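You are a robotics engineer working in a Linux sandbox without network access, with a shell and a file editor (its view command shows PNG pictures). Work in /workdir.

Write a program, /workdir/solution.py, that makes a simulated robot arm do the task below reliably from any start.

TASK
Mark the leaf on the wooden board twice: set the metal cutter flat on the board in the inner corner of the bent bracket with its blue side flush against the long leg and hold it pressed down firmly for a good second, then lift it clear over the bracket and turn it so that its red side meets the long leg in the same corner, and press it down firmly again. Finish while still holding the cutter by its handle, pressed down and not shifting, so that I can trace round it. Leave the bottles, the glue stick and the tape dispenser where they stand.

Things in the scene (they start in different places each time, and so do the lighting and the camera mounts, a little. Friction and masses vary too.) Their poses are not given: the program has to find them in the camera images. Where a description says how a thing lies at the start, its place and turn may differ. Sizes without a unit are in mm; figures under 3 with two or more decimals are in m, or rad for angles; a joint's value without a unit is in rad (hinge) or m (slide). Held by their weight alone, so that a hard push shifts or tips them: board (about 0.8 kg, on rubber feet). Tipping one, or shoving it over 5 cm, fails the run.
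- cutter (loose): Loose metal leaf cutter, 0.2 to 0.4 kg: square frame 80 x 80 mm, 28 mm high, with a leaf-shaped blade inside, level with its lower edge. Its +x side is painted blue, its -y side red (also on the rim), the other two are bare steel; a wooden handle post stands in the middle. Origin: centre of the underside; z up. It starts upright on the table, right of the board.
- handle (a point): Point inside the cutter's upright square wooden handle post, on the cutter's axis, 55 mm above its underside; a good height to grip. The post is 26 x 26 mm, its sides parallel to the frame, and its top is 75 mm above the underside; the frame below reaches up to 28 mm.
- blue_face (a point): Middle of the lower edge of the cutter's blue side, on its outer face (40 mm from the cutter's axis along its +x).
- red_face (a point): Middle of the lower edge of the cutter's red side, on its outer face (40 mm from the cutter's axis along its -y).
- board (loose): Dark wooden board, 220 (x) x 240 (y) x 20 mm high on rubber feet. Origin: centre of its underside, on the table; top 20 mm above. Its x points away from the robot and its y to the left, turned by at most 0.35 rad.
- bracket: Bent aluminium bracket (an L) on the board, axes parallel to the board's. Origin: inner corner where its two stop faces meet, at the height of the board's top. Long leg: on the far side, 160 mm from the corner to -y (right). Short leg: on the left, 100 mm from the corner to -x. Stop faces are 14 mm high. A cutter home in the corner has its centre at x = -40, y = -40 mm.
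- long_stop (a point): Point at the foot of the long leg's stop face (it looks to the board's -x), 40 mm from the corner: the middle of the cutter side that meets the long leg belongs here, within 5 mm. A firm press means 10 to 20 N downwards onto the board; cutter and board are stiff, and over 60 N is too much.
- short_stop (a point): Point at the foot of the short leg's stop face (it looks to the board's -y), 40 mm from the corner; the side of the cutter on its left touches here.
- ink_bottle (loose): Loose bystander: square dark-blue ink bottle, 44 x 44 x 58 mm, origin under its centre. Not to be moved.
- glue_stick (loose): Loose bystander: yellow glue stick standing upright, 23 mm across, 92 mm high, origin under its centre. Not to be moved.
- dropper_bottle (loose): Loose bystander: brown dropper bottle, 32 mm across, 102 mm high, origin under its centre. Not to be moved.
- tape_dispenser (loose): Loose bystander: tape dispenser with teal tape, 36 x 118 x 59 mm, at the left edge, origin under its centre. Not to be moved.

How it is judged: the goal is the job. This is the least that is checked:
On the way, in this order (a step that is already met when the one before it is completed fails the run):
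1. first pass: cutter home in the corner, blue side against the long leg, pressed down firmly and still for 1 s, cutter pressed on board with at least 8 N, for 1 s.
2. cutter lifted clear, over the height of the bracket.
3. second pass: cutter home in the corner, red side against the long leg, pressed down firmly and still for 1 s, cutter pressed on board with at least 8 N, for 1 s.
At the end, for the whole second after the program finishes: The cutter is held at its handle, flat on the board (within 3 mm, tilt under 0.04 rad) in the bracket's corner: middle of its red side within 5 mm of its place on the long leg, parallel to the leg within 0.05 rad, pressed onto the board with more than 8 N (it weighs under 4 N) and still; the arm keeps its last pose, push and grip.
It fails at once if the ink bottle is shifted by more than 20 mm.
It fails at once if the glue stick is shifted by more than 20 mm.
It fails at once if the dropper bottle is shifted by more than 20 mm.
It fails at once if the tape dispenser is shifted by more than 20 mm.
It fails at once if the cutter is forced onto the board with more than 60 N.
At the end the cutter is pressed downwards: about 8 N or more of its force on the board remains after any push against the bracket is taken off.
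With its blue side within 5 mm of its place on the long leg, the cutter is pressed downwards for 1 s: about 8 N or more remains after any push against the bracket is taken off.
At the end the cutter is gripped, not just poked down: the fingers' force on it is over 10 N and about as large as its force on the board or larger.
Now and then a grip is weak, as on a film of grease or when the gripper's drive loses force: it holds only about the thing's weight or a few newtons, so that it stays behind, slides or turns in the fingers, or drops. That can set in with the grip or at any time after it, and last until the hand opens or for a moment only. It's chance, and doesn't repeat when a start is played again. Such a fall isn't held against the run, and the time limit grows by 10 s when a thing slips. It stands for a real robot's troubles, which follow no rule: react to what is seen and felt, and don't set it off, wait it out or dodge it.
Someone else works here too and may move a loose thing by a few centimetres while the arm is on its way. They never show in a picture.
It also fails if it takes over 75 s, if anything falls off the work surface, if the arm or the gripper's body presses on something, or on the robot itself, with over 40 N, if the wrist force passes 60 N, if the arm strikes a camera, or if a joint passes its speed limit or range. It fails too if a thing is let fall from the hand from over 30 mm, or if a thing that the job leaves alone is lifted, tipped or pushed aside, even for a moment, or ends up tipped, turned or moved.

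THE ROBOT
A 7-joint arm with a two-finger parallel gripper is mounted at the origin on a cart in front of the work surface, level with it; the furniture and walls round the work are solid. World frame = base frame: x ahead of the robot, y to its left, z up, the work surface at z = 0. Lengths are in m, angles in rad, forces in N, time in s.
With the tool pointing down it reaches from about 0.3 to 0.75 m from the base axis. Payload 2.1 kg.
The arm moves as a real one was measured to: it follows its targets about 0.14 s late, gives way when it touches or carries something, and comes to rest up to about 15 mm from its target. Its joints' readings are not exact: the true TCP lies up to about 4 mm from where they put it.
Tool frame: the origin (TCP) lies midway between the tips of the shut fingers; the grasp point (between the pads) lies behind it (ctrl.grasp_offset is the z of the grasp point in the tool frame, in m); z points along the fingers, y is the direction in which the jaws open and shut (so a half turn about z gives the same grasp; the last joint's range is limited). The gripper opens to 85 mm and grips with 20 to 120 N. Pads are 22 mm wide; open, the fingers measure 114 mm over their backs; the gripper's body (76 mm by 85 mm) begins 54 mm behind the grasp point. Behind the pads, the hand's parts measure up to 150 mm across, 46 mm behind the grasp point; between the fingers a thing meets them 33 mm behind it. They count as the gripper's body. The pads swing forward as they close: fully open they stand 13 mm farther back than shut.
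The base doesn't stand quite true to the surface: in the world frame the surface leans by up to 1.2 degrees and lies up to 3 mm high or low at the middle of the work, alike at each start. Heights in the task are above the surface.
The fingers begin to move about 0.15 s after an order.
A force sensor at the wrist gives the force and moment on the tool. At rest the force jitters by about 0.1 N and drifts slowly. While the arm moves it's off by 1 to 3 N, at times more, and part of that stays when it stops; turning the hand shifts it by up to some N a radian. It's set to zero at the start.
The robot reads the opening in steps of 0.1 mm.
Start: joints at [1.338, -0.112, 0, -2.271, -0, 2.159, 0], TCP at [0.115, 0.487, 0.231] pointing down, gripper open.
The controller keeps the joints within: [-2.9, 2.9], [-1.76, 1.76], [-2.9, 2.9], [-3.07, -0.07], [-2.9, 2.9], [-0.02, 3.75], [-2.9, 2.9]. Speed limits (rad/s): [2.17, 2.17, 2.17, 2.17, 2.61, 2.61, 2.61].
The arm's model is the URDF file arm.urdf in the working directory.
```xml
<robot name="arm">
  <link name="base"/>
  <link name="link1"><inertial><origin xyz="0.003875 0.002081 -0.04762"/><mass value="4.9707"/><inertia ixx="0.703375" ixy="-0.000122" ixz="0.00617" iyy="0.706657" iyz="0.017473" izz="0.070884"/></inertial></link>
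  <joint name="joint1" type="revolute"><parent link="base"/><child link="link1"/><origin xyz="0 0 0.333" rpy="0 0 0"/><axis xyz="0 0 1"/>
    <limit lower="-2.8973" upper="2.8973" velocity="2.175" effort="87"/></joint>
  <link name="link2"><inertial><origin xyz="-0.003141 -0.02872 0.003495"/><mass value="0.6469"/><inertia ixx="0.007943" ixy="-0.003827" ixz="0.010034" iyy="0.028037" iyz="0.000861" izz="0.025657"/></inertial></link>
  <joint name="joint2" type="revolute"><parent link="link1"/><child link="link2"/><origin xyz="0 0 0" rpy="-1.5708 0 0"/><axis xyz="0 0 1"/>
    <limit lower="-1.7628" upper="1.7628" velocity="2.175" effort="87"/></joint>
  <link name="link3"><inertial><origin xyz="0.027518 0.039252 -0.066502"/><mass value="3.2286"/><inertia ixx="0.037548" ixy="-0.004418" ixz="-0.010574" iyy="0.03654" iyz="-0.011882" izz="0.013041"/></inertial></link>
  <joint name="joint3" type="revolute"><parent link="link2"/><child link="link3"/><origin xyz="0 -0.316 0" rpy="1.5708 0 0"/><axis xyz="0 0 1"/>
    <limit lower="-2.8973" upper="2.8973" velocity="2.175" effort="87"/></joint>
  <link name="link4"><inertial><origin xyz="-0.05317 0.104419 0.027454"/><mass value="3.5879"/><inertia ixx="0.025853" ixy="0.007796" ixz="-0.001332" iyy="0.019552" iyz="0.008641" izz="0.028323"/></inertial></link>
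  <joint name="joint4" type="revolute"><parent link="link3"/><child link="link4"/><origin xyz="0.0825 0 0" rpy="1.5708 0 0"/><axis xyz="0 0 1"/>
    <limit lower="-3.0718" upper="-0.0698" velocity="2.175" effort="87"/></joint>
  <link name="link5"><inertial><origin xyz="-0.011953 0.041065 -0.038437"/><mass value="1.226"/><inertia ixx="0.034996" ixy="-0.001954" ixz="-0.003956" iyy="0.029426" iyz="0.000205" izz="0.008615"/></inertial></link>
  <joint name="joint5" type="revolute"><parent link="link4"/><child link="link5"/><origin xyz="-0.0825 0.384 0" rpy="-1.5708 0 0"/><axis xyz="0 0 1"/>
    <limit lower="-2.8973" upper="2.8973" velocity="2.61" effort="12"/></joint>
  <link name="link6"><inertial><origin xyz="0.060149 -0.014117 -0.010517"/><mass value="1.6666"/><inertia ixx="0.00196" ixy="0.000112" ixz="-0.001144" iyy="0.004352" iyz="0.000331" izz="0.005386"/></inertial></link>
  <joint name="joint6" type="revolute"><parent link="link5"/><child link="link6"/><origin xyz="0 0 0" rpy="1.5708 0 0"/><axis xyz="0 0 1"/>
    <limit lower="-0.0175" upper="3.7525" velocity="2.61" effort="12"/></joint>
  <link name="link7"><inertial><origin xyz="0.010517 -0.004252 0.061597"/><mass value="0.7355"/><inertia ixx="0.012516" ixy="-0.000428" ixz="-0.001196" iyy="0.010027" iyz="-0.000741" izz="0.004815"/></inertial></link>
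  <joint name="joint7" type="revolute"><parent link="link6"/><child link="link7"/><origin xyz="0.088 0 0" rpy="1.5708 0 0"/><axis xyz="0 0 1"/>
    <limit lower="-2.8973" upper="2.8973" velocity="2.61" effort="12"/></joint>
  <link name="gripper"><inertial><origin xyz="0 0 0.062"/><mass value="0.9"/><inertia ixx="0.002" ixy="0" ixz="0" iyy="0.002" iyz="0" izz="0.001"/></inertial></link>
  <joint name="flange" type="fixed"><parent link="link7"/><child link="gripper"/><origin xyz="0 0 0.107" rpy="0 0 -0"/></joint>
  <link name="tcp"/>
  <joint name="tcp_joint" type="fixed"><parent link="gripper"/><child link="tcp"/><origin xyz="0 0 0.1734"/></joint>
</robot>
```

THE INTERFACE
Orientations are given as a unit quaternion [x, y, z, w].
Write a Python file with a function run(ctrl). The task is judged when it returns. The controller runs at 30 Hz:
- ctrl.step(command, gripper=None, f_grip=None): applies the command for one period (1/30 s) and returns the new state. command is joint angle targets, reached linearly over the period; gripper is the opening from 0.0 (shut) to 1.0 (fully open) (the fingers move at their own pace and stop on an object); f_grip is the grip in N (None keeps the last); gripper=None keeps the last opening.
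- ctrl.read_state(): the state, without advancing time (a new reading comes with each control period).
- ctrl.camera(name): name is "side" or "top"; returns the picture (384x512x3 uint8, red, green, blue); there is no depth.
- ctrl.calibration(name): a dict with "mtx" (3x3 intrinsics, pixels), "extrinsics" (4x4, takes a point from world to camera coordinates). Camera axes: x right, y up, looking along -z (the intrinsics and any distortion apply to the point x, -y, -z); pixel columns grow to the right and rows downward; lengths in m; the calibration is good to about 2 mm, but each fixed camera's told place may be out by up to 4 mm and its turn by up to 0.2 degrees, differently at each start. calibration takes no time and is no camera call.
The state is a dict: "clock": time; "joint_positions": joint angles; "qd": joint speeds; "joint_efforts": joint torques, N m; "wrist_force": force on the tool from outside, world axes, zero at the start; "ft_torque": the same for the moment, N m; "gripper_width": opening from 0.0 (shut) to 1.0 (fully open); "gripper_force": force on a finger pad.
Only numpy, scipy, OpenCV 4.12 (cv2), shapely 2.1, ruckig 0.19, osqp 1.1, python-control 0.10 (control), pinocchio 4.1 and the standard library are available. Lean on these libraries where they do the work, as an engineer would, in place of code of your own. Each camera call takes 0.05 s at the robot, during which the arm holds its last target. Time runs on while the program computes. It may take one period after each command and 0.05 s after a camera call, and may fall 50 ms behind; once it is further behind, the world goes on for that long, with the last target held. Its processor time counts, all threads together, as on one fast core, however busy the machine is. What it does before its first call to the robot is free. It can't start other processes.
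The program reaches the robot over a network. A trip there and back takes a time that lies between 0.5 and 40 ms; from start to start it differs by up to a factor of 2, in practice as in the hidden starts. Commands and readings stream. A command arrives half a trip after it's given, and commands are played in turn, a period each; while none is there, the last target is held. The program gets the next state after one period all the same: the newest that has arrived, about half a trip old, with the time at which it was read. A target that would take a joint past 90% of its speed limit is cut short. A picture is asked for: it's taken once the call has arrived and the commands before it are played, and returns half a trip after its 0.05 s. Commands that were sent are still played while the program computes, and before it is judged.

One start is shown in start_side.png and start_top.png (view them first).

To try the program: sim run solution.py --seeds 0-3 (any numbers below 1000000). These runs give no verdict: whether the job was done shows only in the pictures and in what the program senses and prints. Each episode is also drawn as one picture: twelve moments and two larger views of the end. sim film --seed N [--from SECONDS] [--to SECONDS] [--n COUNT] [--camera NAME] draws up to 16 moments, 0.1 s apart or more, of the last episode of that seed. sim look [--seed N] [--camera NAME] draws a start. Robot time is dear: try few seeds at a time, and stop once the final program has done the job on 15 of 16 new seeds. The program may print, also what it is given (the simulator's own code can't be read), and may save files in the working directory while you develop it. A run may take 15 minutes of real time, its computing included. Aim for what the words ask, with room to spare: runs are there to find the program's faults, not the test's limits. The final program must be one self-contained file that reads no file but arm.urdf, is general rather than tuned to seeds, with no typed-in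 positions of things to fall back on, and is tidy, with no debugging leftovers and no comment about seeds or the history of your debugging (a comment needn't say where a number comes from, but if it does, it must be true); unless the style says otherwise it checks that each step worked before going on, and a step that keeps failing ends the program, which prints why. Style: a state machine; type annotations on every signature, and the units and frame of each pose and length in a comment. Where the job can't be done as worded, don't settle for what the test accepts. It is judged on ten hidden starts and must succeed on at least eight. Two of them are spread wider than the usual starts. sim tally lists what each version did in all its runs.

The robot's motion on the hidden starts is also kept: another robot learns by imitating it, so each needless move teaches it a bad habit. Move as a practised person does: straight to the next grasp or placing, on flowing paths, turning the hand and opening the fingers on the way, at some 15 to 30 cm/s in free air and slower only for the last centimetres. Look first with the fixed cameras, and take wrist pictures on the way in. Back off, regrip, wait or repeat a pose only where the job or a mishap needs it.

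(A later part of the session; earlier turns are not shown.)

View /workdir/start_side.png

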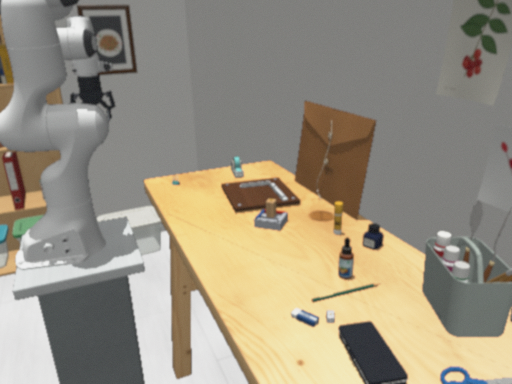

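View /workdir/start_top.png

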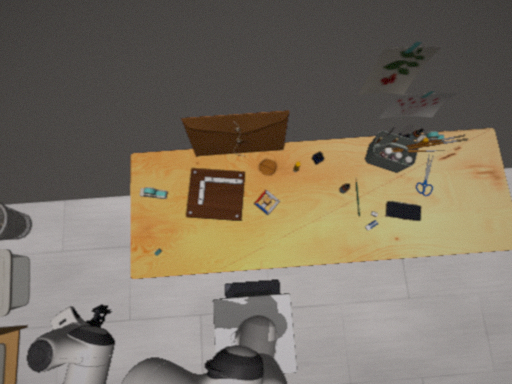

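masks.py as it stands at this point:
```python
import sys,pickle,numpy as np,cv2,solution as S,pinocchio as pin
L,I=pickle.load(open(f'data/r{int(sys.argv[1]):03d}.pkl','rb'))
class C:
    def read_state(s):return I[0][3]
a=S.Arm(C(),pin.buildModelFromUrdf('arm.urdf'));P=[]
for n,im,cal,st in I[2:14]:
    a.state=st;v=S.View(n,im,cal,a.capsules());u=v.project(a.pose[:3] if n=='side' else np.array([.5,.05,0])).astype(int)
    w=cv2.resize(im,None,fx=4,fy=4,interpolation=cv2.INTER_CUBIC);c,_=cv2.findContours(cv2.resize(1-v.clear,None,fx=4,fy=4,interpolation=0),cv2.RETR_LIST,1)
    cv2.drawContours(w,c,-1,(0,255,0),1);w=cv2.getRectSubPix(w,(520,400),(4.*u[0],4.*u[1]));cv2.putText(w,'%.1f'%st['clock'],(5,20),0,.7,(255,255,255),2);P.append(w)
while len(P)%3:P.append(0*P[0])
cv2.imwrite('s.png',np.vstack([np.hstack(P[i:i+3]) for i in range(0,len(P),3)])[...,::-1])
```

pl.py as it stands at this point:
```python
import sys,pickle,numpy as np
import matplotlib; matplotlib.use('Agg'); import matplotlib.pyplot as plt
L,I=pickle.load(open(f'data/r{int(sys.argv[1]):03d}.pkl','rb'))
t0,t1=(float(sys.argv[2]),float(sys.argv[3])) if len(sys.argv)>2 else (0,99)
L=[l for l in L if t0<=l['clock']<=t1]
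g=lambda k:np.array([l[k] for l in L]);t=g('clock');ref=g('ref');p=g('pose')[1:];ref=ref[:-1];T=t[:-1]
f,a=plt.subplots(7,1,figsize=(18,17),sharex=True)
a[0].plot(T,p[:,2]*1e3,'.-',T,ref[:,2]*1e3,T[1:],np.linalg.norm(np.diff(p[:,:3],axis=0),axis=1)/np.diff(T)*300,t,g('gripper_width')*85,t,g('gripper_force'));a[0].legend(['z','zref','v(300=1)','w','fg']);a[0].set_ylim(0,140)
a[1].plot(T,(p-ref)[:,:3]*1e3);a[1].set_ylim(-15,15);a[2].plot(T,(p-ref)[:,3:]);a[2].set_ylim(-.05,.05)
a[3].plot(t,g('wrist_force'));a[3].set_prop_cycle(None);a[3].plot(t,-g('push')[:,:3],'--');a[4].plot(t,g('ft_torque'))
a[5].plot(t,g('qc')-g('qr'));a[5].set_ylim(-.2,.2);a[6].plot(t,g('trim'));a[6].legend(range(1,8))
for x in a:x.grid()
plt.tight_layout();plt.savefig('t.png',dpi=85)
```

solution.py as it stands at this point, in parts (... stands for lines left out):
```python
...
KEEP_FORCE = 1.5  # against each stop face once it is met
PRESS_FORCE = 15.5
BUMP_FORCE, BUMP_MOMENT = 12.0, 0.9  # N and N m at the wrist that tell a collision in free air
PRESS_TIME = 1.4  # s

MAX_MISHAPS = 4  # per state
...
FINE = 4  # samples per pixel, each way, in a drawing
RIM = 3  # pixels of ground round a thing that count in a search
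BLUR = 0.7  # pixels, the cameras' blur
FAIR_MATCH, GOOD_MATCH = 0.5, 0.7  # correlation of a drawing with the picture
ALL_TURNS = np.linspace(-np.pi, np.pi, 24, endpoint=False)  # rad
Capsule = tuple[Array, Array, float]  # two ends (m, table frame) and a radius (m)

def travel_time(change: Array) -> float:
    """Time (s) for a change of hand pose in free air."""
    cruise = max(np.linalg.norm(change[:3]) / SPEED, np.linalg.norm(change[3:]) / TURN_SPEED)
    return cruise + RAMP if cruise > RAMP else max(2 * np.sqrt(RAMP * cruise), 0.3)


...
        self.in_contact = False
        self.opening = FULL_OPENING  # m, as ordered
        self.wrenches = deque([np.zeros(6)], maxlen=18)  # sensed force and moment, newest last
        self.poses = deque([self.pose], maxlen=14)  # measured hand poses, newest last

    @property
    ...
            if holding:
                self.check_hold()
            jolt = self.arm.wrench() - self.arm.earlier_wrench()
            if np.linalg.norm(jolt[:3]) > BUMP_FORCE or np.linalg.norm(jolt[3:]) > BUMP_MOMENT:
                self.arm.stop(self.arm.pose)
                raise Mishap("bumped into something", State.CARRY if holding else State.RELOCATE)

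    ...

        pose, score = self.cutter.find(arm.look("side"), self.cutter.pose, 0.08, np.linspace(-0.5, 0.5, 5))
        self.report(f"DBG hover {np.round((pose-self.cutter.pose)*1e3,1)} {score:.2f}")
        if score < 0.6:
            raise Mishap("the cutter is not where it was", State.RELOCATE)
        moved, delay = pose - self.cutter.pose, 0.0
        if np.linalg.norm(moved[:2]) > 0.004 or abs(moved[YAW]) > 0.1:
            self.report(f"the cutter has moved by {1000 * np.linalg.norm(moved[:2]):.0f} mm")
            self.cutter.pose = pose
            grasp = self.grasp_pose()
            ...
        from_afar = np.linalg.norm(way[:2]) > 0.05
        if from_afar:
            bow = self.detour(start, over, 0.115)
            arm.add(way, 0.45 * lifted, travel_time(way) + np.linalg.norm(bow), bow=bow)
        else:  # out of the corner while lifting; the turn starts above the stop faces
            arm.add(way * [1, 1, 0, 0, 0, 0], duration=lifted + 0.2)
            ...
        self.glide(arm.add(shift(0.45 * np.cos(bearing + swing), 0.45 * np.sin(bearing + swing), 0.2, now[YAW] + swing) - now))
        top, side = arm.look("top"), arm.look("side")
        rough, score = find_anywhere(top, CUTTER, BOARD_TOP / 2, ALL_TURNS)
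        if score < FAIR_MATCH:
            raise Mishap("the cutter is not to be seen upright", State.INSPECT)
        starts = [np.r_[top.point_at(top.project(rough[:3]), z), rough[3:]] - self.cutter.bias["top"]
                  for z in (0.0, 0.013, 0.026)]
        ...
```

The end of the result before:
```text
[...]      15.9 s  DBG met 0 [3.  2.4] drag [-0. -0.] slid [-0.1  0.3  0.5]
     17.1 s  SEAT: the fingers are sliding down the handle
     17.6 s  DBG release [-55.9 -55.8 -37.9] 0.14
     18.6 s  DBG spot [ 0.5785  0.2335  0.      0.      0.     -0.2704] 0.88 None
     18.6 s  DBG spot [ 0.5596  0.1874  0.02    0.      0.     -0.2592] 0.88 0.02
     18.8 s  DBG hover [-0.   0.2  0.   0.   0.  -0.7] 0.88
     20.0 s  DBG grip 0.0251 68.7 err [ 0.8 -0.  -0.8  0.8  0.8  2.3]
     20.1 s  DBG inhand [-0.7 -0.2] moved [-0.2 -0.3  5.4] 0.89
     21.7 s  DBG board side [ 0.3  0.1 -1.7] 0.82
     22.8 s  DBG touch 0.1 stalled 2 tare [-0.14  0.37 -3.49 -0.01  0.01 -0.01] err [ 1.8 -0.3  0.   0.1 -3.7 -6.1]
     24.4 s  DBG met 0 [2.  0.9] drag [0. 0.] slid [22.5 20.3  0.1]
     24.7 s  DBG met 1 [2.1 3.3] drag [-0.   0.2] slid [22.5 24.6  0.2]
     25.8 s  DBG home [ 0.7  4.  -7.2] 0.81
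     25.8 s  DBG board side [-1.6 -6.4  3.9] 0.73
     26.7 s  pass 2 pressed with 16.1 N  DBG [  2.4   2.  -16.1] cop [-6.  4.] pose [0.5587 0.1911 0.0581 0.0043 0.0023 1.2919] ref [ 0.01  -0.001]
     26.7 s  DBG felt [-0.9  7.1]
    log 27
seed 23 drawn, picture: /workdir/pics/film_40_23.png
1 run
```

```bash
cd /workdir; python masks.py 24; python pl.py 26 11 16; python - <<'E'
import pickle,numpy as np
lim=np.array([2.17]*4+[2.61]*3)
for n in (2,8,11,15,18,26,27):
    L,I=pickle.load(open(f'data/r{n:03d}.pkl','rb'))
    v=np.array([l['qd'] for l in L])/lim;i=np.unravel_index(abs(v).argmax(),v.shape);print(n,round(L[i[0]]['clock'],2),i[1]+1,abs(v).max(0).round(2))
E
```

View /workdir/s.png

View /workdir/t.png

```text
2 6.04 7 [0.37 0.27 0.04 0.31 0.03 0.16 0.82]
8 5.47 7 [0.37 0.25 0.01 0.28 0.01 0.19 0.82]
11 5.68 7 [0.36 0.28 0.02 0.33 0.05 0.15 0.78]
15 6.98 7 [0.33 0.31 0.02 0.38 0.05 0.14 0.74]
18 5.55 7 [0.38 0.24 0.02 0.27 0.03 0.18 0.85]
26 13.38 7 [0.37 0.26 0.04 0.3  0.39 0.19 0.92]
27 5.83 7 [0.35 0.27 0.04 0.3  0.04 0.2  0.8 ]
```

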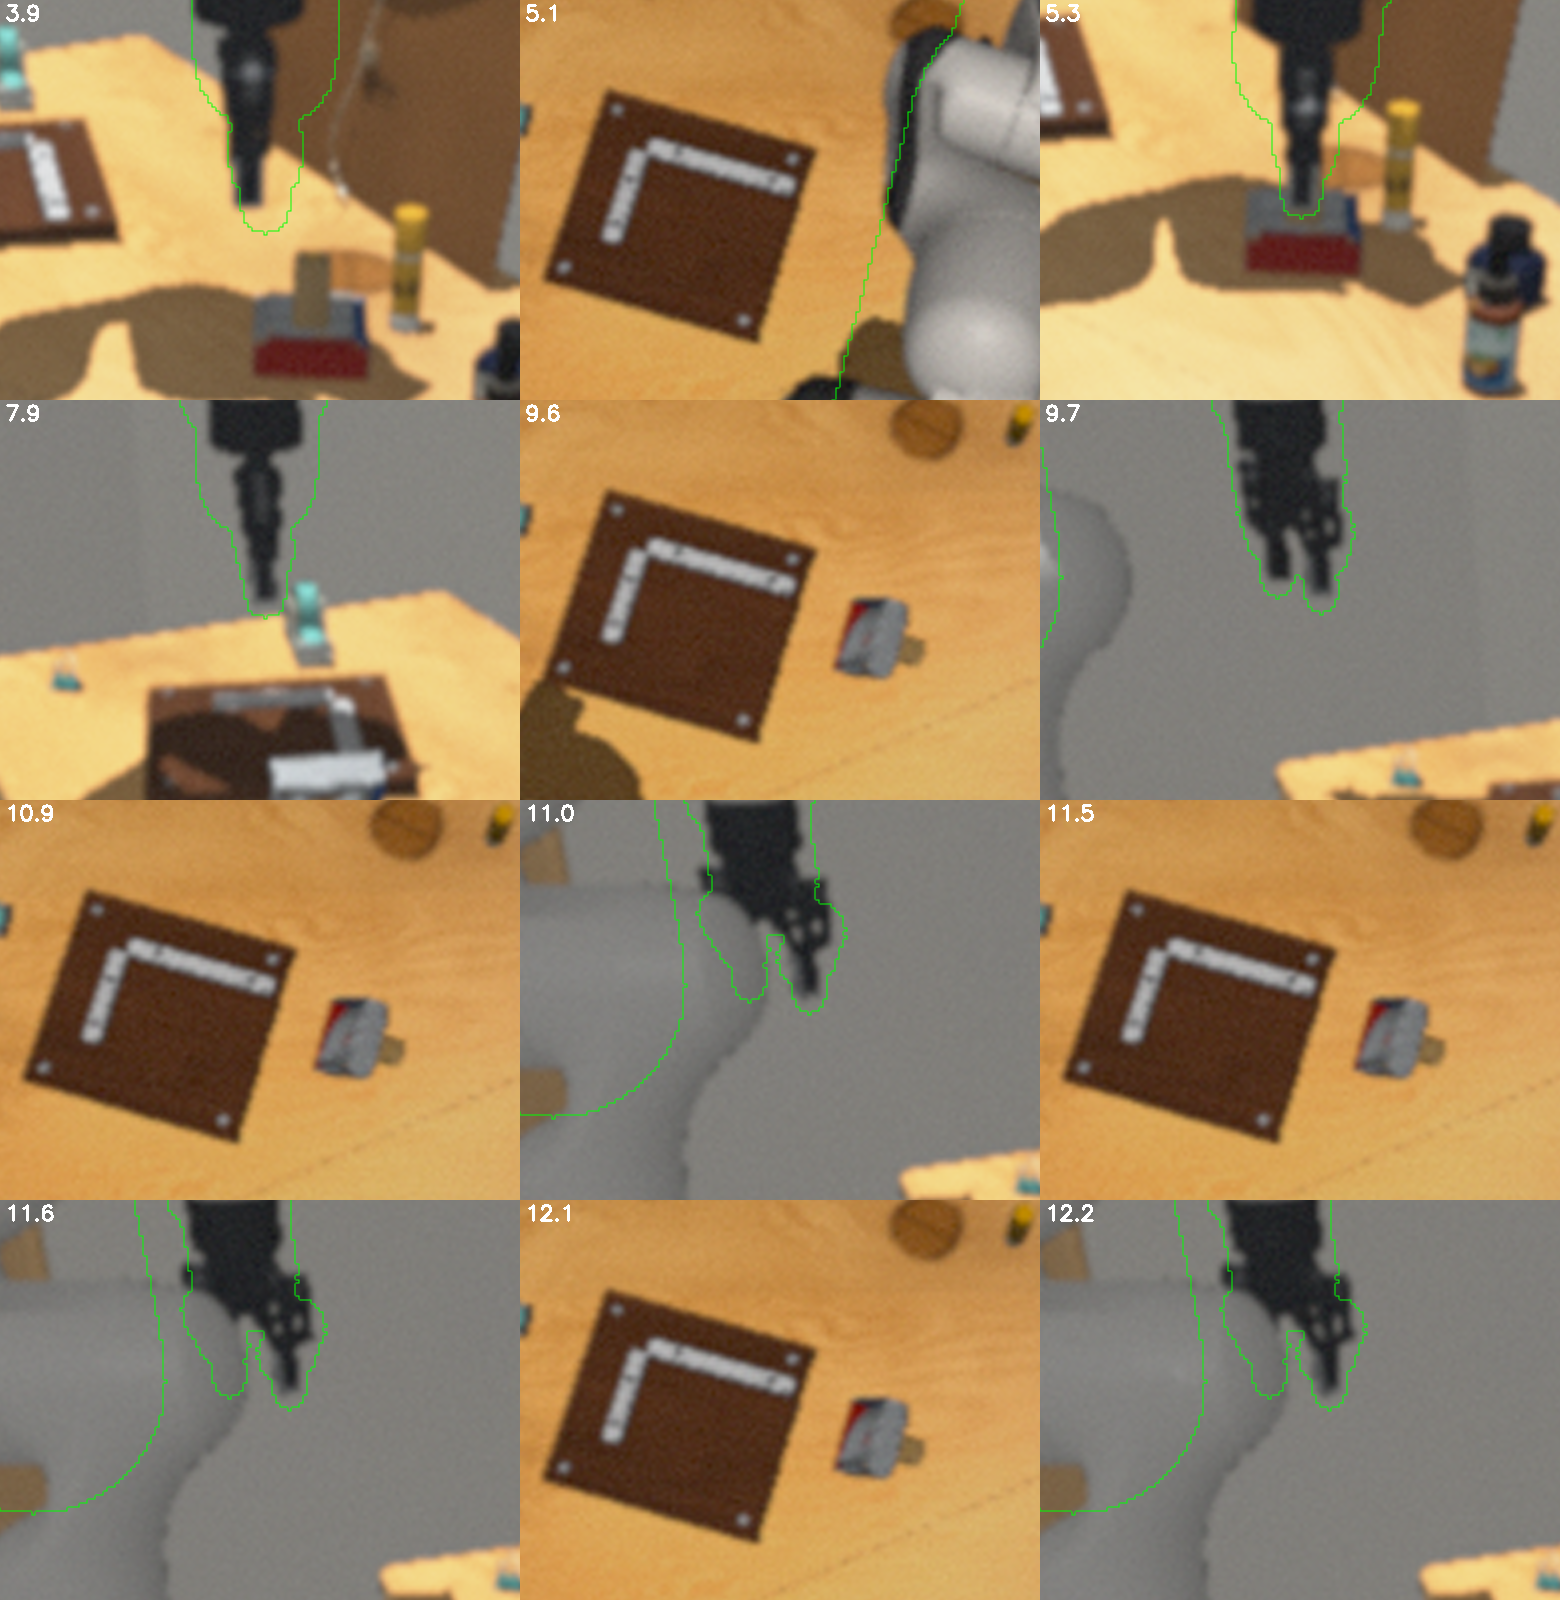

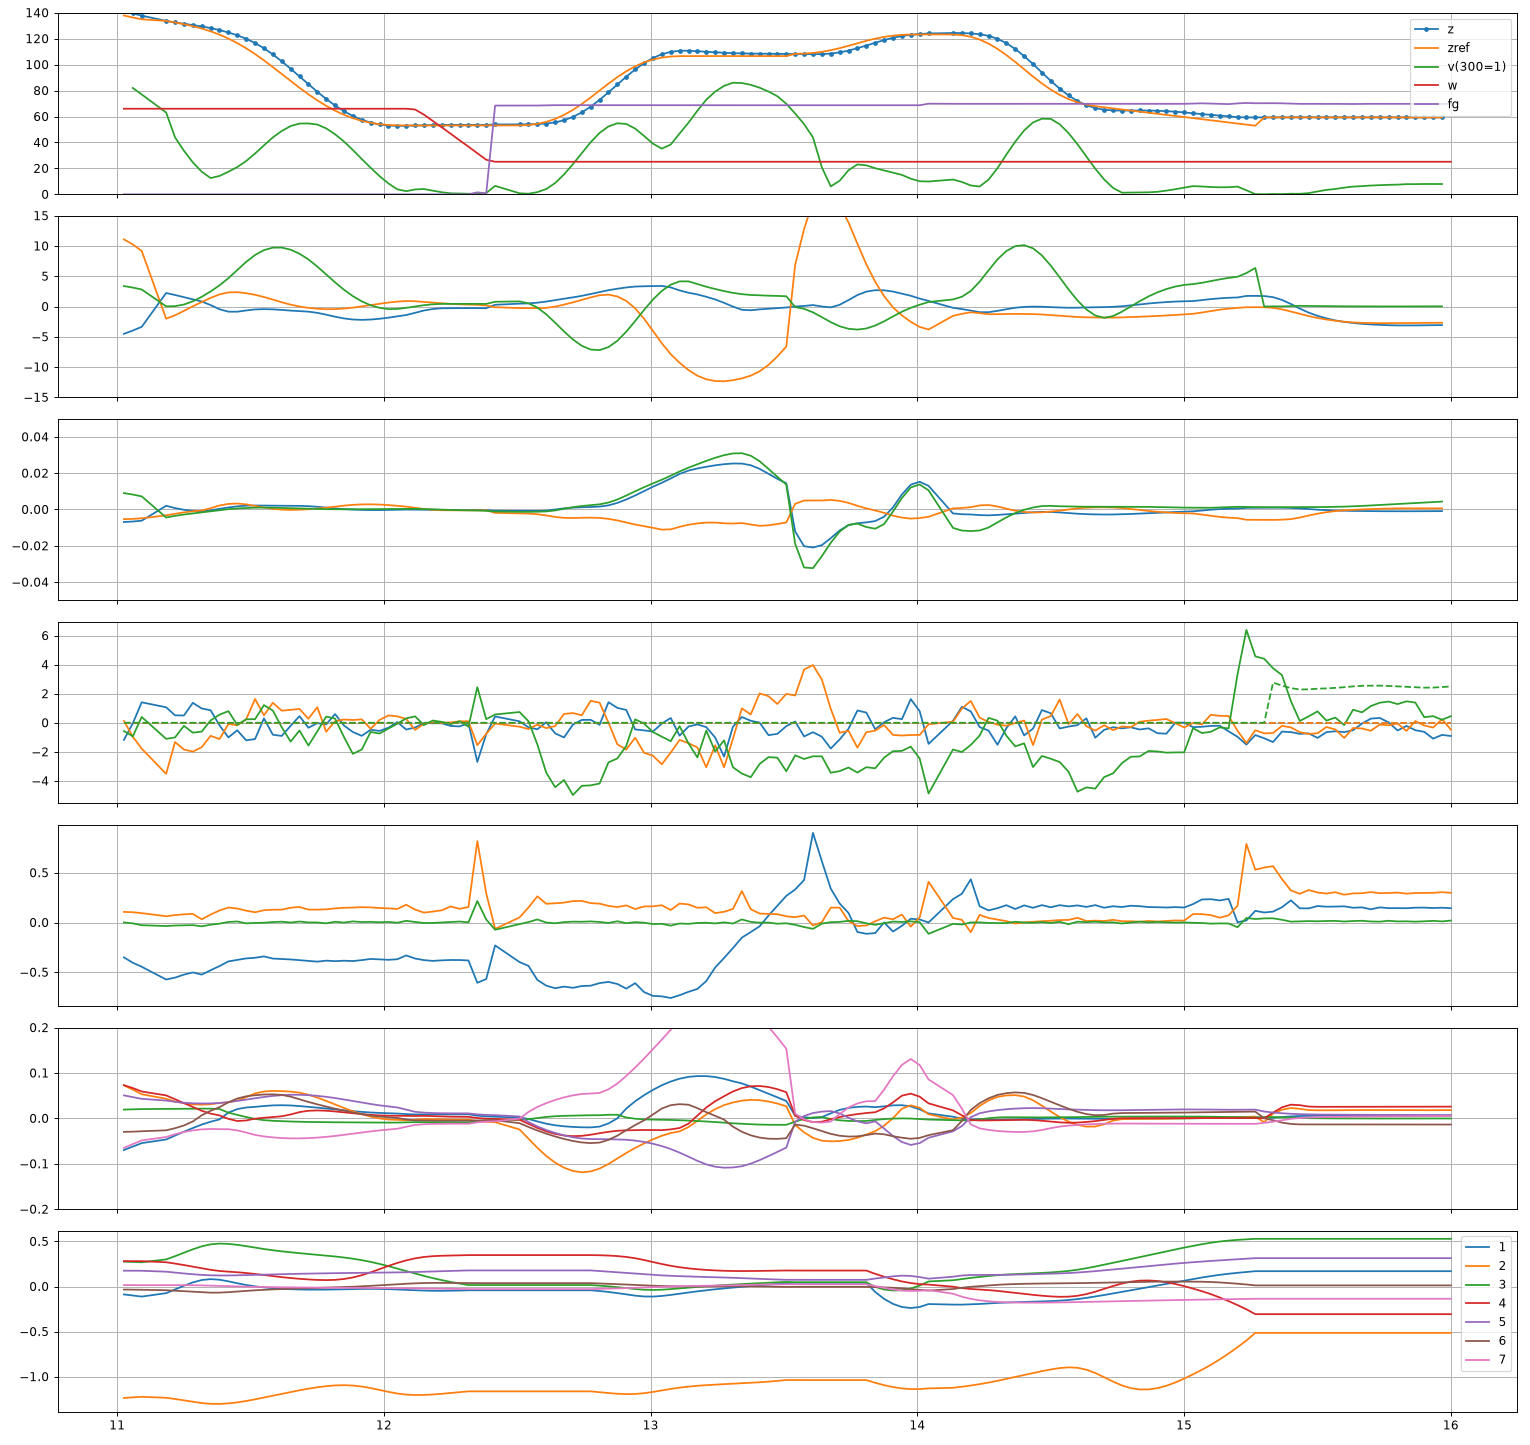

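```bash
cd /workdir; python - <<'E'
s=open('solution.py').read()
def R(a,b):
    global s
    assert s.count(a)==1,a
    s=s.replace(a,b)
R("FAIR_MATCH, GOOD_MATCH = 0.5, 0.7","FAIR_MATCH, GOOD_MATCH = 0.6, 0.7")
R('''    cruise = max(np.linalg.norm(change[:3]) / SPEED, np.linalg.norm(change[3:]) / TURN_SPEED)
''','''    turn = abs(change[YAW]) + 5 * np.linalg.norm(change[LEAN_X:YAW])  # leaning swings the whole wrist
    cruise = max(np.linalg.norm(change[:3]) / SPEED, turn / TURN_SPEED)
''')
R('''            arm.add(way, 0.45 * lifted, travel_time(way) + np.linalg.norm(bow), bow=bow)''','''            wound = np.r_[way[:YAW], self.wrist_turn(over) - self.wrist_turn(start)]  # as joint 7 sees it
            arm.add(way, 0.45 * lifted, travel_time(wound) + np.linalg.norm(bow) / SPEED / 4, bow=bow)''')
R('''            if np.linalg.norm(jolt[:3]) > BUMP_FORCE or np.linalg.norm(jolt[3:]) > BUMP_MOMENT:
''','''            leaned = np.linalg.norm((self.arm.poses[-1] - self.arm.poses[0])[LEAN_X:YAW])
            if np.linalg.norm(jolt[:3]) > BUMP_FORCE or np.linalg.norm(jolt[3:]) > BUMP_MOMENT + LEAN_MOMENT * leaned:
''')
R("PRESS_TIME = ","LEAN_MOMENT = 3.0  # N m per rad that the hand's own weight adds at the wrist when it leans\nPRESS_TIME = ")
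R("maxlen=14)  # measured","maxlen=18)  # measured")
R('''        if score < 0.6:
            raise Mishap("the cutter is not where it was", State.RELOCATE)
''','')
R('''            self.report(f"the cutter has moved by''','''            if score < FAIR_MATCH:
                raise Mishap("the cutter is not where it was", State.RELOCATE)
            self.report(f"the cutter has moved by''')
R('''        if score < FAIR_MATCH:
            raise Mishap("the cutter is not to be seen upright"''','''        if score < (FAIR_MATCH + GOOD_MATCH) / 2:
            raise Mishap("the cutter is not to be seen upright"''')
open('solution.py','w').write(s)
E
cp solution.py solution_dbg.py; sed -n '/^class State/,$p' solution.py
```

```text
class State(Enum):
    SURVEY = auto()
    REACH = auto()
    GRIP = auto()
    CARRY = auto()
    LAND = auto()
    SEAT = auto()
    PRESS = auto()
    RELEASE = auto()
    RELOCATE = auto()
    INSPECT = auto()
    DONE = auto()


class Mishap(Exception):
    """A step did not work; the job goes on at `remedy`."""

    def __init__(self, reason: str, remedy: State) -> None:
        super().__init__(reason)
        self.remedy = remedy


class GiveUp(Exception):
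    """The job cannot be finished."""


class Job:
    """The state machine. Each state's method returns the next state or raises a Mishap."""
    board: Thing  # its pose is that of the bracket's inner corner
    cutter: Thing  # its pose is where it was last seen resting
    bystanders: Array  # x, y points, m

    def __init__(self, ctrl: Any, model: pin.Model) -> None:
        self.arm = Arm(ctrl, model)
        self.tcp_height = GRIP_HEIGHT + ctrl.grasp_offset  # m, TCP above the gripped cutter's underside
        self.passes = 0  # presses done
        self.hand_turn = 0.0  # rad, the hand's yaw minus the cutter's
        self.felt = np.zeros(6)  # m, where the hand felt the corner minus where it was seen
        self.rest_z = 0.0  # m, TCP height at which the held cutter stands on the board
        self.extra_gap = 0.0  # m, added to the landing gap after a landing on the bracket
        self.lift_due = False  # the cutter has yet to be lifted clear between the passes
        self.tare = np.zeros(6)  # wrist reading with the cutter hanging free

    def run(self) -> None:
        steps: dict[State, Callable[[], State]] = {
            State.SURVEY: self.survey, State.REACH: self.reach, State.GRIP: self.grip,
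            State.CARRY: self.carry, State.LAND: self.land, State.SEAT: self.seat, State.PRESS: self.press,
            State.RELEASE: self.release, State.RELOCATE: self.relocate, State.INSPECT: self.inspect}
        mishaps = dict.fromkeys(State, 0)
        state = State.SURVEY
        try:
            while state is not State.DONE:
                try:
                    state = steps[state]()
                except Mishap as mishap:
                    self.report(f"{state.name}: {mishap}")
                    mishaps[state] += 1
                    if mishaps[state] > MAX_MISHAPS:
                        raise GiveUp(f"{state.name} keeps failing: {mishap}") from mishap
                    state = mishap.remedy
        except GiveUp as reason:
            self.report(f"giving up: {reason}")

    def report(self, text: str) -> None:
        print(f"{self.arm.state['clock']:5.1f} s  {text}")

    # ---- helpers

    def ticks(self, duration: float) -> Iterator[float]:
        """Run the arm for `duration` s, yielding the time gone by after each period."""
        for count in range(1, int(np.ceil(duration / DT)) + 1):
            if self.arm.state["clock"] > TIME_LIMIT:
                raise GiveUp("out of time")
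            self.arm.tick()
            yield count * DT

    def wait(self, duration: float) -> None:
        """Run the arm for `duration` s without watching for anything."""
        for _ in self.ticks(duration):
            pass

    def glide(self, duration: float, holding: bool = False) -> None:
        """Follow the strokes through free air for `duration` s."""
        for _ in self.ticks(duration):
            if holding:
                self.check_hold()
            jolt = self.arm.wrench() - self.arm.earlier_wrench()
            leaned = np.linalg.norm((self.arm.poses[-1] - self.arm.poses[0])[LEAN_X:YAW])
            if np.linalg.norm(jolt[:3]) > BUMP_FORCE or np.linalg.norm(jolt[3:]) > BUMP_MOMENT + LEAN_MOMENT * leaned:
                self.arm.stop(self.arm.pose)
                raise Mishap("bumped into something", State.CARRY if holding else State.RELOCATE)

    def check_hold(self) -> None:
        if self.arm.width < HELD_WIDTH:
            self.arm.brake()
            raise Mishap("the cutter has slipped out of the hand", State.RELOCATE)

    def home(self, gap: float = 0.0) -> Array:
        """The cutter's pose for the present pass, `gap` (m) away from both stop faces."""
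        return offset(self.board.pose, (-CUTTER_HALF - gap, -CUTTER_HALF - gap, 0), self.passes * np.pi / 2)

    def wrist_turn(self, hand: Array) -> float:
        """Roughly joint 7's angle (rad) at a hand pose."""
        return np.arctan2(hand[Y], hand[X]) - hand[YAW]

    def placing_pose(self, hand: Array, hand_turn: float, gap: float) -> Array:
        """The hand pose, nearest in yaw to `hand`, that holds the cutter at `home(gap)` and leaves
        joint 7 room for the turn that is still to come."""
        home = self.home(gap) + shift(z=self.tcp_height, yaw=hand_turn)
        home[YAW] = hand[YAW] + wrap(home[YAW] - hand[YAW])
        options = [home + shift(yaw=winding * 2 * np.pi) for winding in (0, -1, 1)]
        return min(options, key=self.overwind)

    def overwind(self, hand: Array) -> float:
        """How far (rad) joint 7 would pass its range in the passes left, placing with `hand`."""
        turns = [self.wrist_turn(hand) - quarter * np.pi / 2 for quarter in range(2 - self.passes)]
        return max(max(np.abs(turns)) - WRIST_RANGE, 0.0)

    def clearance(self, points: Array) -> Array:
        """Distance (m) from each of `points` (x, y in m) to the nearest bystander."""
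        return np.linalg.norm(points[:, None] - self.bystanders, axis=-1).min(1, initial=1.0)

    def grasp_pose(self) -> Array:
        """The hand pose on the handle that needs least turning and keeps the jaws off bystanders."""
        now, centred = self.arm.goal, offset(self.cutter.pose, (0, 0, self.tcp_height))
        centred[YAW] = now[YAW] + wrap(centred[YAW] - now[YAW])

        def cost(hand: Array) -> float:
            placing = self.placing_pose(hand, hand[YAW] - self.cutter.pose[YAW], 0.0)
            knuckles = np.array([offset(hand, (0, y, 0))[:2] for y in (-0.055, 0.055)])
            return (0.5 * abs(self.wrist_turn(hand) - self.wrist_turn(now)) + abs(placing[YAW] - hand[YAW])
                    + 100 * (self.overwind(placing) + max(abs(self.wrist_turn(hand)) - WRIST_RANGE, 0.0))
                    + 60 * max(0.065 - self.clearance(knuckles).min(), 0.0))

        return min((centred + shift(yaw=quarter * np.pi / 2) for quarter in range(-4, 5)), key=cost)

    def detour(self, start: Array, end: Array, room: float) -> Array:
        """The least sideways bow (m) of the way between two hand poses that keeps `room` (m) from
        the bystanders and stays out of the robot's near field."""
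        way = (end - start)[:2]
        if np.linalg.norm(way) < 0.05:
            return np.zeros(6)
        across, share = np.array([-way[1], way[0]]) / np.linalg.norm(way), np.linspace(0, 1, 25)[:, None]

        def cost(bow: float) -> float:
            path = start[:2] + share * way + 4 * share * (1 - share) * bow * across
            crowding = np.maximum(room - self.clearance(path), 0) + np.maximum(0.35 - np.linalg.norm(path, axis=1), 0)
            return 10 * np.mean(crowding ** 2) + 0.1 * bow ** 2

        return shift(*across * min(np.linspace(-0.15, 0.15, 31), key=cost))

    def level_under(self, cutter: Array) -> float | None:
        """Height (m) of the table or board if the cutter at this pose stands wholly on one of them."""
        outline = footprint(cutter, box(-0.034, -0.034, 0.034, 0.034))  # m, less the camera's error
        plank = footprint(self.board.pose, PLANK)
        if not outline.intersects(plank):
            return 0.0
        if plank.contains(outline) and not outline.intersects(footprint(self.board.pose, LEGS)):
            return BOARD_TOP
        return None

    def cutter_in_hand(self) -> Array:
        """The cutter's pose if it sits in the hand as it was gripped."""
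        return offset(self.arm.pose, (0, 0, -self.tcp_height), -self.hand_turn)

    def follow_board(self, view: View, cutter: Array) -> bool:
        """Whether the picture shows that the board has been moved; if so, its new pose is taken up.
        The cutter, at the pose `cutter`, may hide a part of it."""
        view.hide_shape(CUTTER.at(cutter))
        pose, score = self.board.find(view, self.board.pose, 0.07, np.linspace(-0.24, 0.24, 7))
        change = pose - self.board.pose
        self.report(f"DBG board {view.name} {np.round(change[[0,1,5]]*1e3,1)} {score:.2f}")
        if score < FAIR_MATCH or (np.linalg.norm(change[:2]) < 0.010 and abs(change[YAW]) < 0.05):
            return False
        self.report(f"the board has moved by {1000 * np.linalg.norm(change[:2]):.0f} mm")
        self.board.pose, self.felt = pose, np.zeros(6)
        return True

    # ---- states

    def survey(self) -> State:
        """Find board, cutter and bystanders, and learn how the two cameras disagree."""
        top, side = self.arm.look("top"), self.arm.look("side")
        corner, board_score = find_anywhere(top, BOARD, BOARD_TOP, np.linspace(-0.45, 0.45, 11), stride=3)
        cutter, cutter_score = find_anywhere(top, CUTTER, 0.0, ALL_TURNS)
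        self.report(f"DBG scores {board_score:.2f} {cutter_score:.2f}")
        if min(board_score, cutter_score) < FAIR_MATCH:
            raise Mishap("board or cutter not found", State.SURVEY)
        things = []
        for outline, pose in ((BOARD, corner), (CUTTER, cutter)):
            from_side, _ = search(side, outline, pose, (0.02, 0.02), [0.0])
            things.append(Thing(outline, pose, {"top": np.zeros(6), "side": refine([side], outline, from_side)[0] - pose}))
        self.board, self.cutter = things
        self.bystanders = find_bystanders(top, self.board, self.cutter)

        # The side camera is as good as the top one across its line of sight, but poor along it.
        sight = (self.cutter.pose[:3] - side.eye) / np.linalg.norm(self.cutter.pose[:3] - side.eye)
        trust = np.eye(2) - np.outer(sight[:2], sight[:2])
        correction = shift(*np.linalg.solve(np.eye(2) + trust, trust @ self.cutter.bias["side"][:2]))
        for thing in things:
            thing.pose = thing.pose + correction
            thing.bias = {name: bias - correction for name, bias in thing.bias.items()}
        self.report(f"DBG {np.round(self.board.pose,4)} {np.round(self.cutter.pose,4)} {np.round(self.cutter.bias['side']*1e3,1)} {np.round(self.board.bias['side']*1e3,1)}")
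        return State.REACH

    def reach(self) -> State:
        """Swing over the handle, check on the way that it is still there, and come down round it."""
        arm = self.arm
        arm.opening = APPROACH_OPENING
        grasp = self.grasp_pose()
        hover = offset(grasp, (0, 0, HOVER))
        way = hover - arm.goal
        arrival = arm.add(way * [1, 1, 0, 1, 1, 1], bow=self.detour(arm.goal, hover, 0.0))
        arm.add(shift(z=way[Z]), duration=max(arrival, travel_time(shift(z=way[Z]))))
        self.glide(arm.time_left - 0.35)

        pose, score = self.cutter.find(arm.look("side"), self.cutter.pose, 0.08, np.linspace(-0.5, 0.5, 5))
        self.report(f"DBG hover {np.round((pose-self.cutter.pose)*1e3,1)} {score:.2f}")
        moved, delay = pose - self.cutter.pose, 0.0
        if np.linalg.norm(moved[:2]) > 0.004 or abs(moved[YAW]) > 0.1:
            if score < FAIR_MATCH:
                raise Mishap("the cutter is not where it was", State.RELOCATE)
            self.report(f"the cutter has moved by {1000 * np.linalg.norm(moved[:2]):.0f} mm")
            self.cutter.pose = pose
            grasp = self.grasp_pose()
            delay = max(arm.add(offset(grasp, (0, 0, HOVER)) - arm.goal) - 0.35, 0.0)
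        self.hand_turn = wrap(grasp[YAW] - self.cutter.pose[YAW])
        self.glide(arm.add(grasp - arm.goal, delay, 0.95) - 0.15)
        return State.GRIP

    def grip(self) -> State:
        """Close on the handle and check the grip by width, force and picture."""
        arm = self.arm
        arm.opening = 0.0
        self.wait(0.2)
        self.tare = arm.wrench(4) - shift(z=CUTTER_WEIGHT)
        on_table = self.cutter.pose[Z] < BOARD_TOP / 2
        if on_table:  # the arm is not over the board
            self.follow_board(arm.look("top"), self.cutter.pose)
        widths = deque([np.inf], maxlen=8)
        for _ in self.ticks(1.5):
            arm.in_contact = arm.width < 2 * POST_HALF + 0.012
            widths.append(arm.width)
            if arm.state["gripper_force"] > FIRM_GRIP or np.ptp(widths) < 0.0005:
                break
        self.report(f"DBG grip {arm.width:.4f} {arm.state['gripper_force']:.1f} err {np.round((arm.pose-arm.reference)*1e3,1)}")
        if abs(arm.width - 2 * POST_HALF) > 0.005:
            raise Mishap(f"closed to {1000 * arm.width:.0f} mm, not on the handle", State.RELOCATE)
        if arm.state["gripper_force"] < FIRM_GRIP:
            raise Mishap("the grip is weak", State.RELEASE)
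        pose, score = self.cutter.find(arm.look("side"), self.cutter.pose, 0.03)
        self.report(f"DBG inhand {np.round((pose-self.cutter_in_hand())[:2]*1e3,1)} moved {np.round((pose-self.cutter.pose)[[0,1,5]]*1e3,1)} {score:.2f}")
        if score > GOOD_MATCH and np.linalg.norm((pose - self.cutter_in_hand())[:2]) > OFF_CENTRE:
            raise Mishap("the handle is gripped off centre", State.RELEASE)
        self.rest_z = arm.pose[Z] + BOARD_TOP - self.cutter.pose[Z]
        arm.weight = CUTTER_WEIGHT

        away = self.cutter.pose - self.home()
        nearly_home = np.linalg.norm(away[:2]) < 0.035 and abs(wrap(away[YAW])) < 0.1 and np.abs(away[Z:YAW]).max() < 0.003
        return State.SEAT if nearly_home and not self.lift_due else State.CARRY

    def carry(self) -> State:
        """Lift the cutter over the bracket and turn it on the way to the corner."""
        arm = self.arm
        start, gap = arm.goal, LANDING_GAPS[self.passes] + self.extra_gap
        over = self.placing_pose(start, self.hand_turn, max(gap, self.passes * TURNING_GAP)) + self.felt
        way = (over - start) * [1, 1, 0, 1, 1, 1]
        rise = max(self.rest_z + CARRY_HEIGHT - start[Z], 0.015)
        lifted = arm.add(shift(z=rise), duration=0.45 + 4 * rise)
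        from_afar = np.linalg.norm(way[:2]) > 0.05
        if from_afar:
            bow = self.detour(start, over, 0.115)
            wound = np.r_[way[:YAW], self.wrist_turn(over) - self.wrist_turn(start)]  # as joint 7 sees it
            arm.add(way, 0.45 * lifted, travel_time(wound) + np.linalg.norm(bow) / SPEED / 4, bow=bow)
        else:  # out of the corner while lifting; the turn starts above the stop faces
            arm.add(way * [1, 1, 0, 0, 0, 0], duration=lifted + 0.2)
            arm.add(way * [0, 0, 0, 1, 1, 1], 0.6 * lifted)
        push = arm.push
        for time in self.ticks(lifted):
            arm.push, arm.in_contact = push * max(1 - time / 0.2, 0.0), time < 0.3
            self.check_hold()
        arm.forget_wrenches()
        self.glide(arm.time_left - 0.3, holding=True)
        if from_afar or self.extra_gap or self.passes == 0:
            self.follow_board(arm.look("side"), self.cutter_in_hand())
        return State.LAND

    def land(self) -> State:
        """Set the cutter down just short of the corner, and judge by the height what it has met."""
        arm = self.arm
        landing = self.placing_pose(arm.goal, self.hand_turn, LANDING_GAPS[self.passes] + self.extra_gap) + self.felt
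        aside = (landing - arm.goal) * [1, 1, 0, 1, 1, 1]
        delay = arm.add(aside, duration=max(travel_time(aside), 0.6)) - 0.6
        arm.add(shift(z=self.rest_z + 0.021 - arm.goal[Z]), delay, 0.6)
        arm.add(shift(z=-0.045), delay, 0.045 / LAND_SPEED + 0.2, (0.2, 0.2))
        stalled = 0
        for time in self.ticks(arm.time_left):
            self.check_hold()
            load = arm.wrench(3)[Z] - arm.earlier_wrench()[Z]
            stalled = stalled + 1 if time > delay + 0.35 and arm.drift(1)[Z] > -0.3 * LAND_SPEED else 0
            if load > (TOUCH_FORCE if stalled >= 2 else 0.6 * BUMP_FORCE) or stalled >= 10:
                break
        self.tare = arm.earlier_wrench()
        arm.stop(np.r_[arm.reference[:2], arm.pose[Z], arm.reference[3:]])
        arm.in_contact = True

        early = arm.pose[Z] - self.rest_z
        self.report(f"DBG touch {early*1e3:.1f} stalled {stalled} tare {np.round(self.tare,2)} err {np.round((arm.pose-arm.reference)*1e3,1)}")
        if early > 0.008:
            held = self.cutter_in_hand()
            seen, _ = self.cutter.find(arm.look("side"), shift(*held[:2], BOARD_TOP, held[YAW]), 0.05)
            if not self.extra_gap and np.linalg.norm((seen - held)[:2]) > 0.018:
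                self.extra_gap = 0.012
                raise Mishap("set down on the bracket", State.CARRY)
            raise Mishap("the cutter has slid down in the fingers", State.RELEASE)
        if early < -0.007:
            raise Mishap("the fingers have slid down the handle", State.RELEASE)
        self.rest_z, self.lift_due = arm.pose[Z], False
        return State.SEAT

    def contact(self, count: int = 2) -> tuple[Array, Array]:
        """The force (N) of the cutter on the board, in the board's axes, and where on the cutter's
        underside it bears (x, y in m from its middle, table axes)."""
        wrench = self.arm.wrench(count) - self.tare
        lever = rotation(self.arm.poses[-1]) @ [0, 0, -SENSOR_LEVER - self.tcp_height]
        moment = wrench[3:] - np.cross(lever, wrench[:3])
        return -turn_z(-self.board.pose[YAW]) @ wrench[:3], np.array([-moment[1], moment[0]]) / max(wrench[Z], 5.0)

    def check_grip(self) -> None:
        """While the cutter stands on the board: it must still be held, and at the same height."""
        self.check_hold()
        if self.arm.poses[-1][Z] < self.rest_z - 0.004:
            raise Mishap("the fingers are sliding down the handle", State.RELEASE)
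        if self.arm.state["gripper_force"] < FIRM_GRIP:
            raise Mishap("the grip has gone weak", State.RELEASE)

    def exert(self, force: Array) -> None:
        """Push with `force` (N, board axes) at the middle of the cutter's underside."""
        force = turn_z(self.board.pose[YAW]) @ force
        self.arm.push = np.r_[force, np.cross([0, 0, -self.tcp_height], force)]

    def side_force(self) -> Array:
        """The sideways force (N, board x and y) of the lightly loaded cutter on the board. The wrist
        moment tells it with less noise than the force reading does, so the two are averaged."""
        wrench = self.arm.wrench(3) - self.tare
        by_moment = np.array([wrench[4], -wrench[3], 0.0]) / (SENSOR_LEVER + self.tcp_height)
        return (turn_z(-self.board.pose[YAW]) @ (by_moment - wrench[:3]))[:2] / 2

    def seat(self) -> State:
        """Slide the lightly loaded cutter into the corner until each stop face has been felt."""
        arm, axes = self.arm, turn_z(self.board.pose[YAW])
        start, yaw = arm.pose, self.placing_pose(arm.reference, self.hand_turn, 0.0)[YAW]
        longest = 0.032 + self.extra_gap  # m of sliding along either leg
        seated, stalled, dragged, load = np.zeros(2, bool), np.zeros(2), np.zeros(2), SLIDE_LOAD

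        def slide(reference: Array, ramp: float) -> None:
            arm.stop(reference)
            arm.add(shift(yaw=yaw - reference[YAW]), duration=0.4)
            arm.add(shift(*axes[:, :2] @ ~seated * SLIDE_SPEED * 4), duration=4.0, ramps=(ramp, 0.0))

        slide(np.r_[arm.reference[:2], self.rest_z, arm.reference[3:]], 0.15)
        for time in self.ticks(3.5):
            self.check_grip()
            force, speed = self.side_force(), (axes.T @ arm.drift(2)[:3])[:2]
            stalled = (stalled + 1) * (speed < 0.3 * SLIDE_SPEED) * (time > 0.35)
            dragged = (dragged + speed * DT) * (force > DRAG_FORCE)
            met = ~seated & (((stalled >= 3) & (force > STOP_FORCE)) | (dragged > 0.005))
            if met.any():  # one at a time, as meeting one face also brakes the slide along it
                axis = np.argmax(force * met)
                seated[axis], stalled[:] = True, -1
                self.report(f"DBG met {axis} {np.round(force,1)} drag {np.round(dragged*1e3,1)} slid {np.round(axes.T@(arm.pose-start)[:3]*1e3,1)}")
                lead = axes[:, axis] * (axes[:, axis] @ (arm.reference - arm.pose)[:3])
                slide(arm.reference - shift(*lead), 0.0)
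            if seated.all():
                return State.PRESS
            if (axes.T @ (arm.pose - start)[:3]).max() > longest:
                break
            load = np.clip(load + 2.0 * DT * (SLIDE_LOAD + self.contact()[0][Z]), -2.0, 8.0)
            self.exert(np.r_[KEEP_FORCE * seated, -load])

        arm.stop(arm.pose)
        moved = self.follow_board(arm.look("side"), self.cutter_in_hand())
        if moved and np.linalg.norm((self.cutter_in_hand() - self.home())[:2]) < 0.008:
            return State.PRESS  # the cutter has been pushing the board along by its corner
        raise Mishap("the corner was not felt", State.CARRY if moved else State.RELEASE)

    def press(self) -> State:
        """Press down firmly and evenly, and hold still."""
        arm = self.arm
        wanted = np.array([KEEP_FORCE, KEEP_FORCE, -PRESS_FORCE])  # N, board axes
        trim = np.zeros(3)
        anchor, held, checked = arm.pose, 0.0, False
        for time in self.ticks(7.0):
            self.check_grip()
            force, bearing = self.contact(4)
            ramp = min(time / 0.4, 1.0)
            uneven = np.clip(bearing, -0.04, 0.04) - np.clip(bearing, -0.012, 0.012)
            if time > 0.25:  # roll about the underside, away from the edge that bears
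                roll = 1.8 * DT * np.array([uneven[1], -uneven[0], 0.0])
                arm.add(np.r_[np.cross(roll, [0, 0, self.tcp_height]), roll], duration=DT, ramps=(0.0, 0.0))
            if time > 0.45:
                error = wanted - force
                trim = np.clip(trim + 3.0 * DT * (error - np.clip(error, -0.7, 0.7)), -8, 8)
            self.exert(np.r_[wanted[:2], -SLIDE_LOAD - ramp * (PRESS_FORCE - 1.5 - SLIDE_LOAD)] + trim)

            moved = np.abs(arm.poses[-1] - anchor)
            firm = 11.5 < -force[Z] < 19.5 and np.abs(force[:2]).max() < 4.5 and np.abs(bearing).max() < 0.028
            if firm and moved[:3].max() < 0.001 and moved[3:].max() < 0.01:
                held += DT
            else:
                anchor, held = arm.poses[-1], 0.0
            if held > 0.6 and not checked:
                self.check_home()
                checked = True
            if held > PRESS_TIME:
                break
        else:
            raise Mishap("the press does not settle", State.RELEASE)

        self.report(f"pass {self.passes + 1} pressed with {-force[Z]:.1f} N  DBG {np.round(force,1)} cop {np.round(bearing*1e3)} pose {np.round(arm.pose,4)} ref {np.round(arm.reference[3:5],3)}")
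        self.felt = (arm.pose - self.home()) * [1, 1, 0, 0, 0, 0]
        self.report(f"DBG felt {np.round(self.felt[:2]*1e3,1)}")
        self.rest_z, self.extra_gap, self.lift_due = arm.pose[Z], 0.0, True
        self.passes += 1
        return State.DONE if self.passes == 2 else State.CARRY

    def check_home(self) -> None:
        """See in the side picture that the corner that was felt is the bracket's. Cutter and bracket
        merge in that picture, so only a gross error shows."""
        side = self.arm.look("side")
        seen, score = self.cutter.find(side, self.home(), 0.04)
        self.report(f"DBG home {np.round((seen-self.home())[[0,1,5]]*1e3,1)} {score:.2f}")
        if self.follow_board(side, self.cutter_in_hand()):
            raise Mishap("the board is not where the cutter was lined up", State.SEAT)
        if score > GOOD_MATCH and np.linalg.norm((seen - self.home())[:2]) > 0.02:
            raise Mishap("the cutter is not in the corner", State.RELEASE)

    def release(self) -> State:
        """Let go of the standing cutter and put the fingers round the handle afresh."""
        arm = self.arm
        held = self.cutter_in_hand()
        self.let_go(0.05)
        on_board = footprint(self.board.pose, PLANK).contains(Point(held[:2]))
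        below = shift(*held[:2], BOARD_TOP * on_board, held[YAW])
        seen, score = self.cutter.find(arm.look("side"), below, 0.05)
        self.report(f"DBG release {np.round((seen-below)[[0,1,5]]*1e3,1)} {score:.2f}")
        if score < FAIR_MATCH or np.linalg.norm((seen - below)[:2]) > OFF_CENTRE or abs(wrap(seen[YAW] - below[YAW])) > 0.2:
            return State.RELOCATE
        self.cutter.pose = below
        self.glide(arm.add(shift(*below[:2], below[Z] + self.tcp_height, arm.pose[YAW]) - arm.goal, duration=0.5))
        return State.GRIP

    def let_go(self, opening: float) -> None:
        """Stop pushing and open the fingers to `opening` (m)."""
        arm = self.arm
        if arm.in_contact:
            arm.stop(arm.pose)
        push, arm.weight = arm.push, 0.0
        for time in self.ticks(0.45):
            arm.push, arm.opening = push * max(1 - time / 0.15, 0.0), opening
        arm.in_contact = False
        arm.forget_wrenches()

    def relocate(self) -> State:
        """Rise clear and find the cutter again, from the side if it stands flat near the hand."""
        arm = self.arm
        if arm.opening == 0 and arm.width > HELD_WIDTH:
            self.let_go(APPROACH_OPENING)
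        arm.push, arm.weight, arm.in_contact = np.zeros(6), 0.0, False
        rising = arm.add(shift(z=max(BOARD_TOP + self.tcp_height + HOVER - arm.goal[Z], 0.0)))
        self.wait(rising / 2)
        arm.opening = APPROACH_OPENING  # not before, lest the fingers' backs push the handle over
        self.wait(rising / 2 + 0.1)
        arm.forget_wrenches()
        side, near = arm.look("side"), self.cutter_in_hand()
        for level in (0.0, BOARD_TOP):
            pose, score = self.cutter.find(side, shift(*near[:2], level, near[YAW]), 0.12, ALL_TURNS)
            self.report(f"DBG spot {np.round(pose,4)} {score:.2f} {self.level_under(pose)}")
            if score > GOOD_MATCH and self.level_under(pose) == level:
                self.cutter.pose = pose
                return State.REACH
        return State.INSPECT

    def inspect(self) -> State:
        """Clear the top camera's view and find the cutter with both cameras; it may lie aslant."""
        arm = self.arm
        now = arm.goal
        bearing = np.arctan2(now[Y], now[X])
        swing = min(0.6, 1.2 - bearing)
        self.glide(arm.add(shift(0.45 * np.cos(bearing + swing), 0.45 * np.sin(bearing + swing), 0.2, now[YAW] + swing) - now))
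        top, side = arm.look("top"), arm.look("side")
        rough, score = find_anywhere(top, CUTTER, BOARD_TOP / 2, ALL_TURNS)
        if score < (FAIR_MATCH + GOOD_MATCH) / 2:
            raise Mishap("the cutter is not to be seen upright", State.INSPECT)
        starts = [np.r_[top.point_at(top.project(rough[:3]), z), rough[3:]] - self.cutter.bias["top"]
                  for z in (0.0, 0.013, 0.026)]
        fits = [refine([top, side], CUTTER, start, SPATIAL, self.cutter.bias, rounds=10) for start in starts]
        pose = min(fits, key=lambda fit: fit[1])[0]
        self.report(f"DBG fits {score:.2f} {[(np.round(p,3).tolist(),round(e,1)) for p,e in fits]}")
        if np.linalg.norm(pose[LEAN_X:YAW]) < 0.08:
            pose[Z:YAW] = BOARD_TOP * (pose[Z] > BOARD_TOP / 2), 0.0, 0.0
        self.cutter.pose = pose
        self.follow_board(top, pose)
        return State.REACH


def run(ctrl: Any) -> None:
    Job(ctrl, pin.buildModelFromUrdf("arm.urdf")).run()
```

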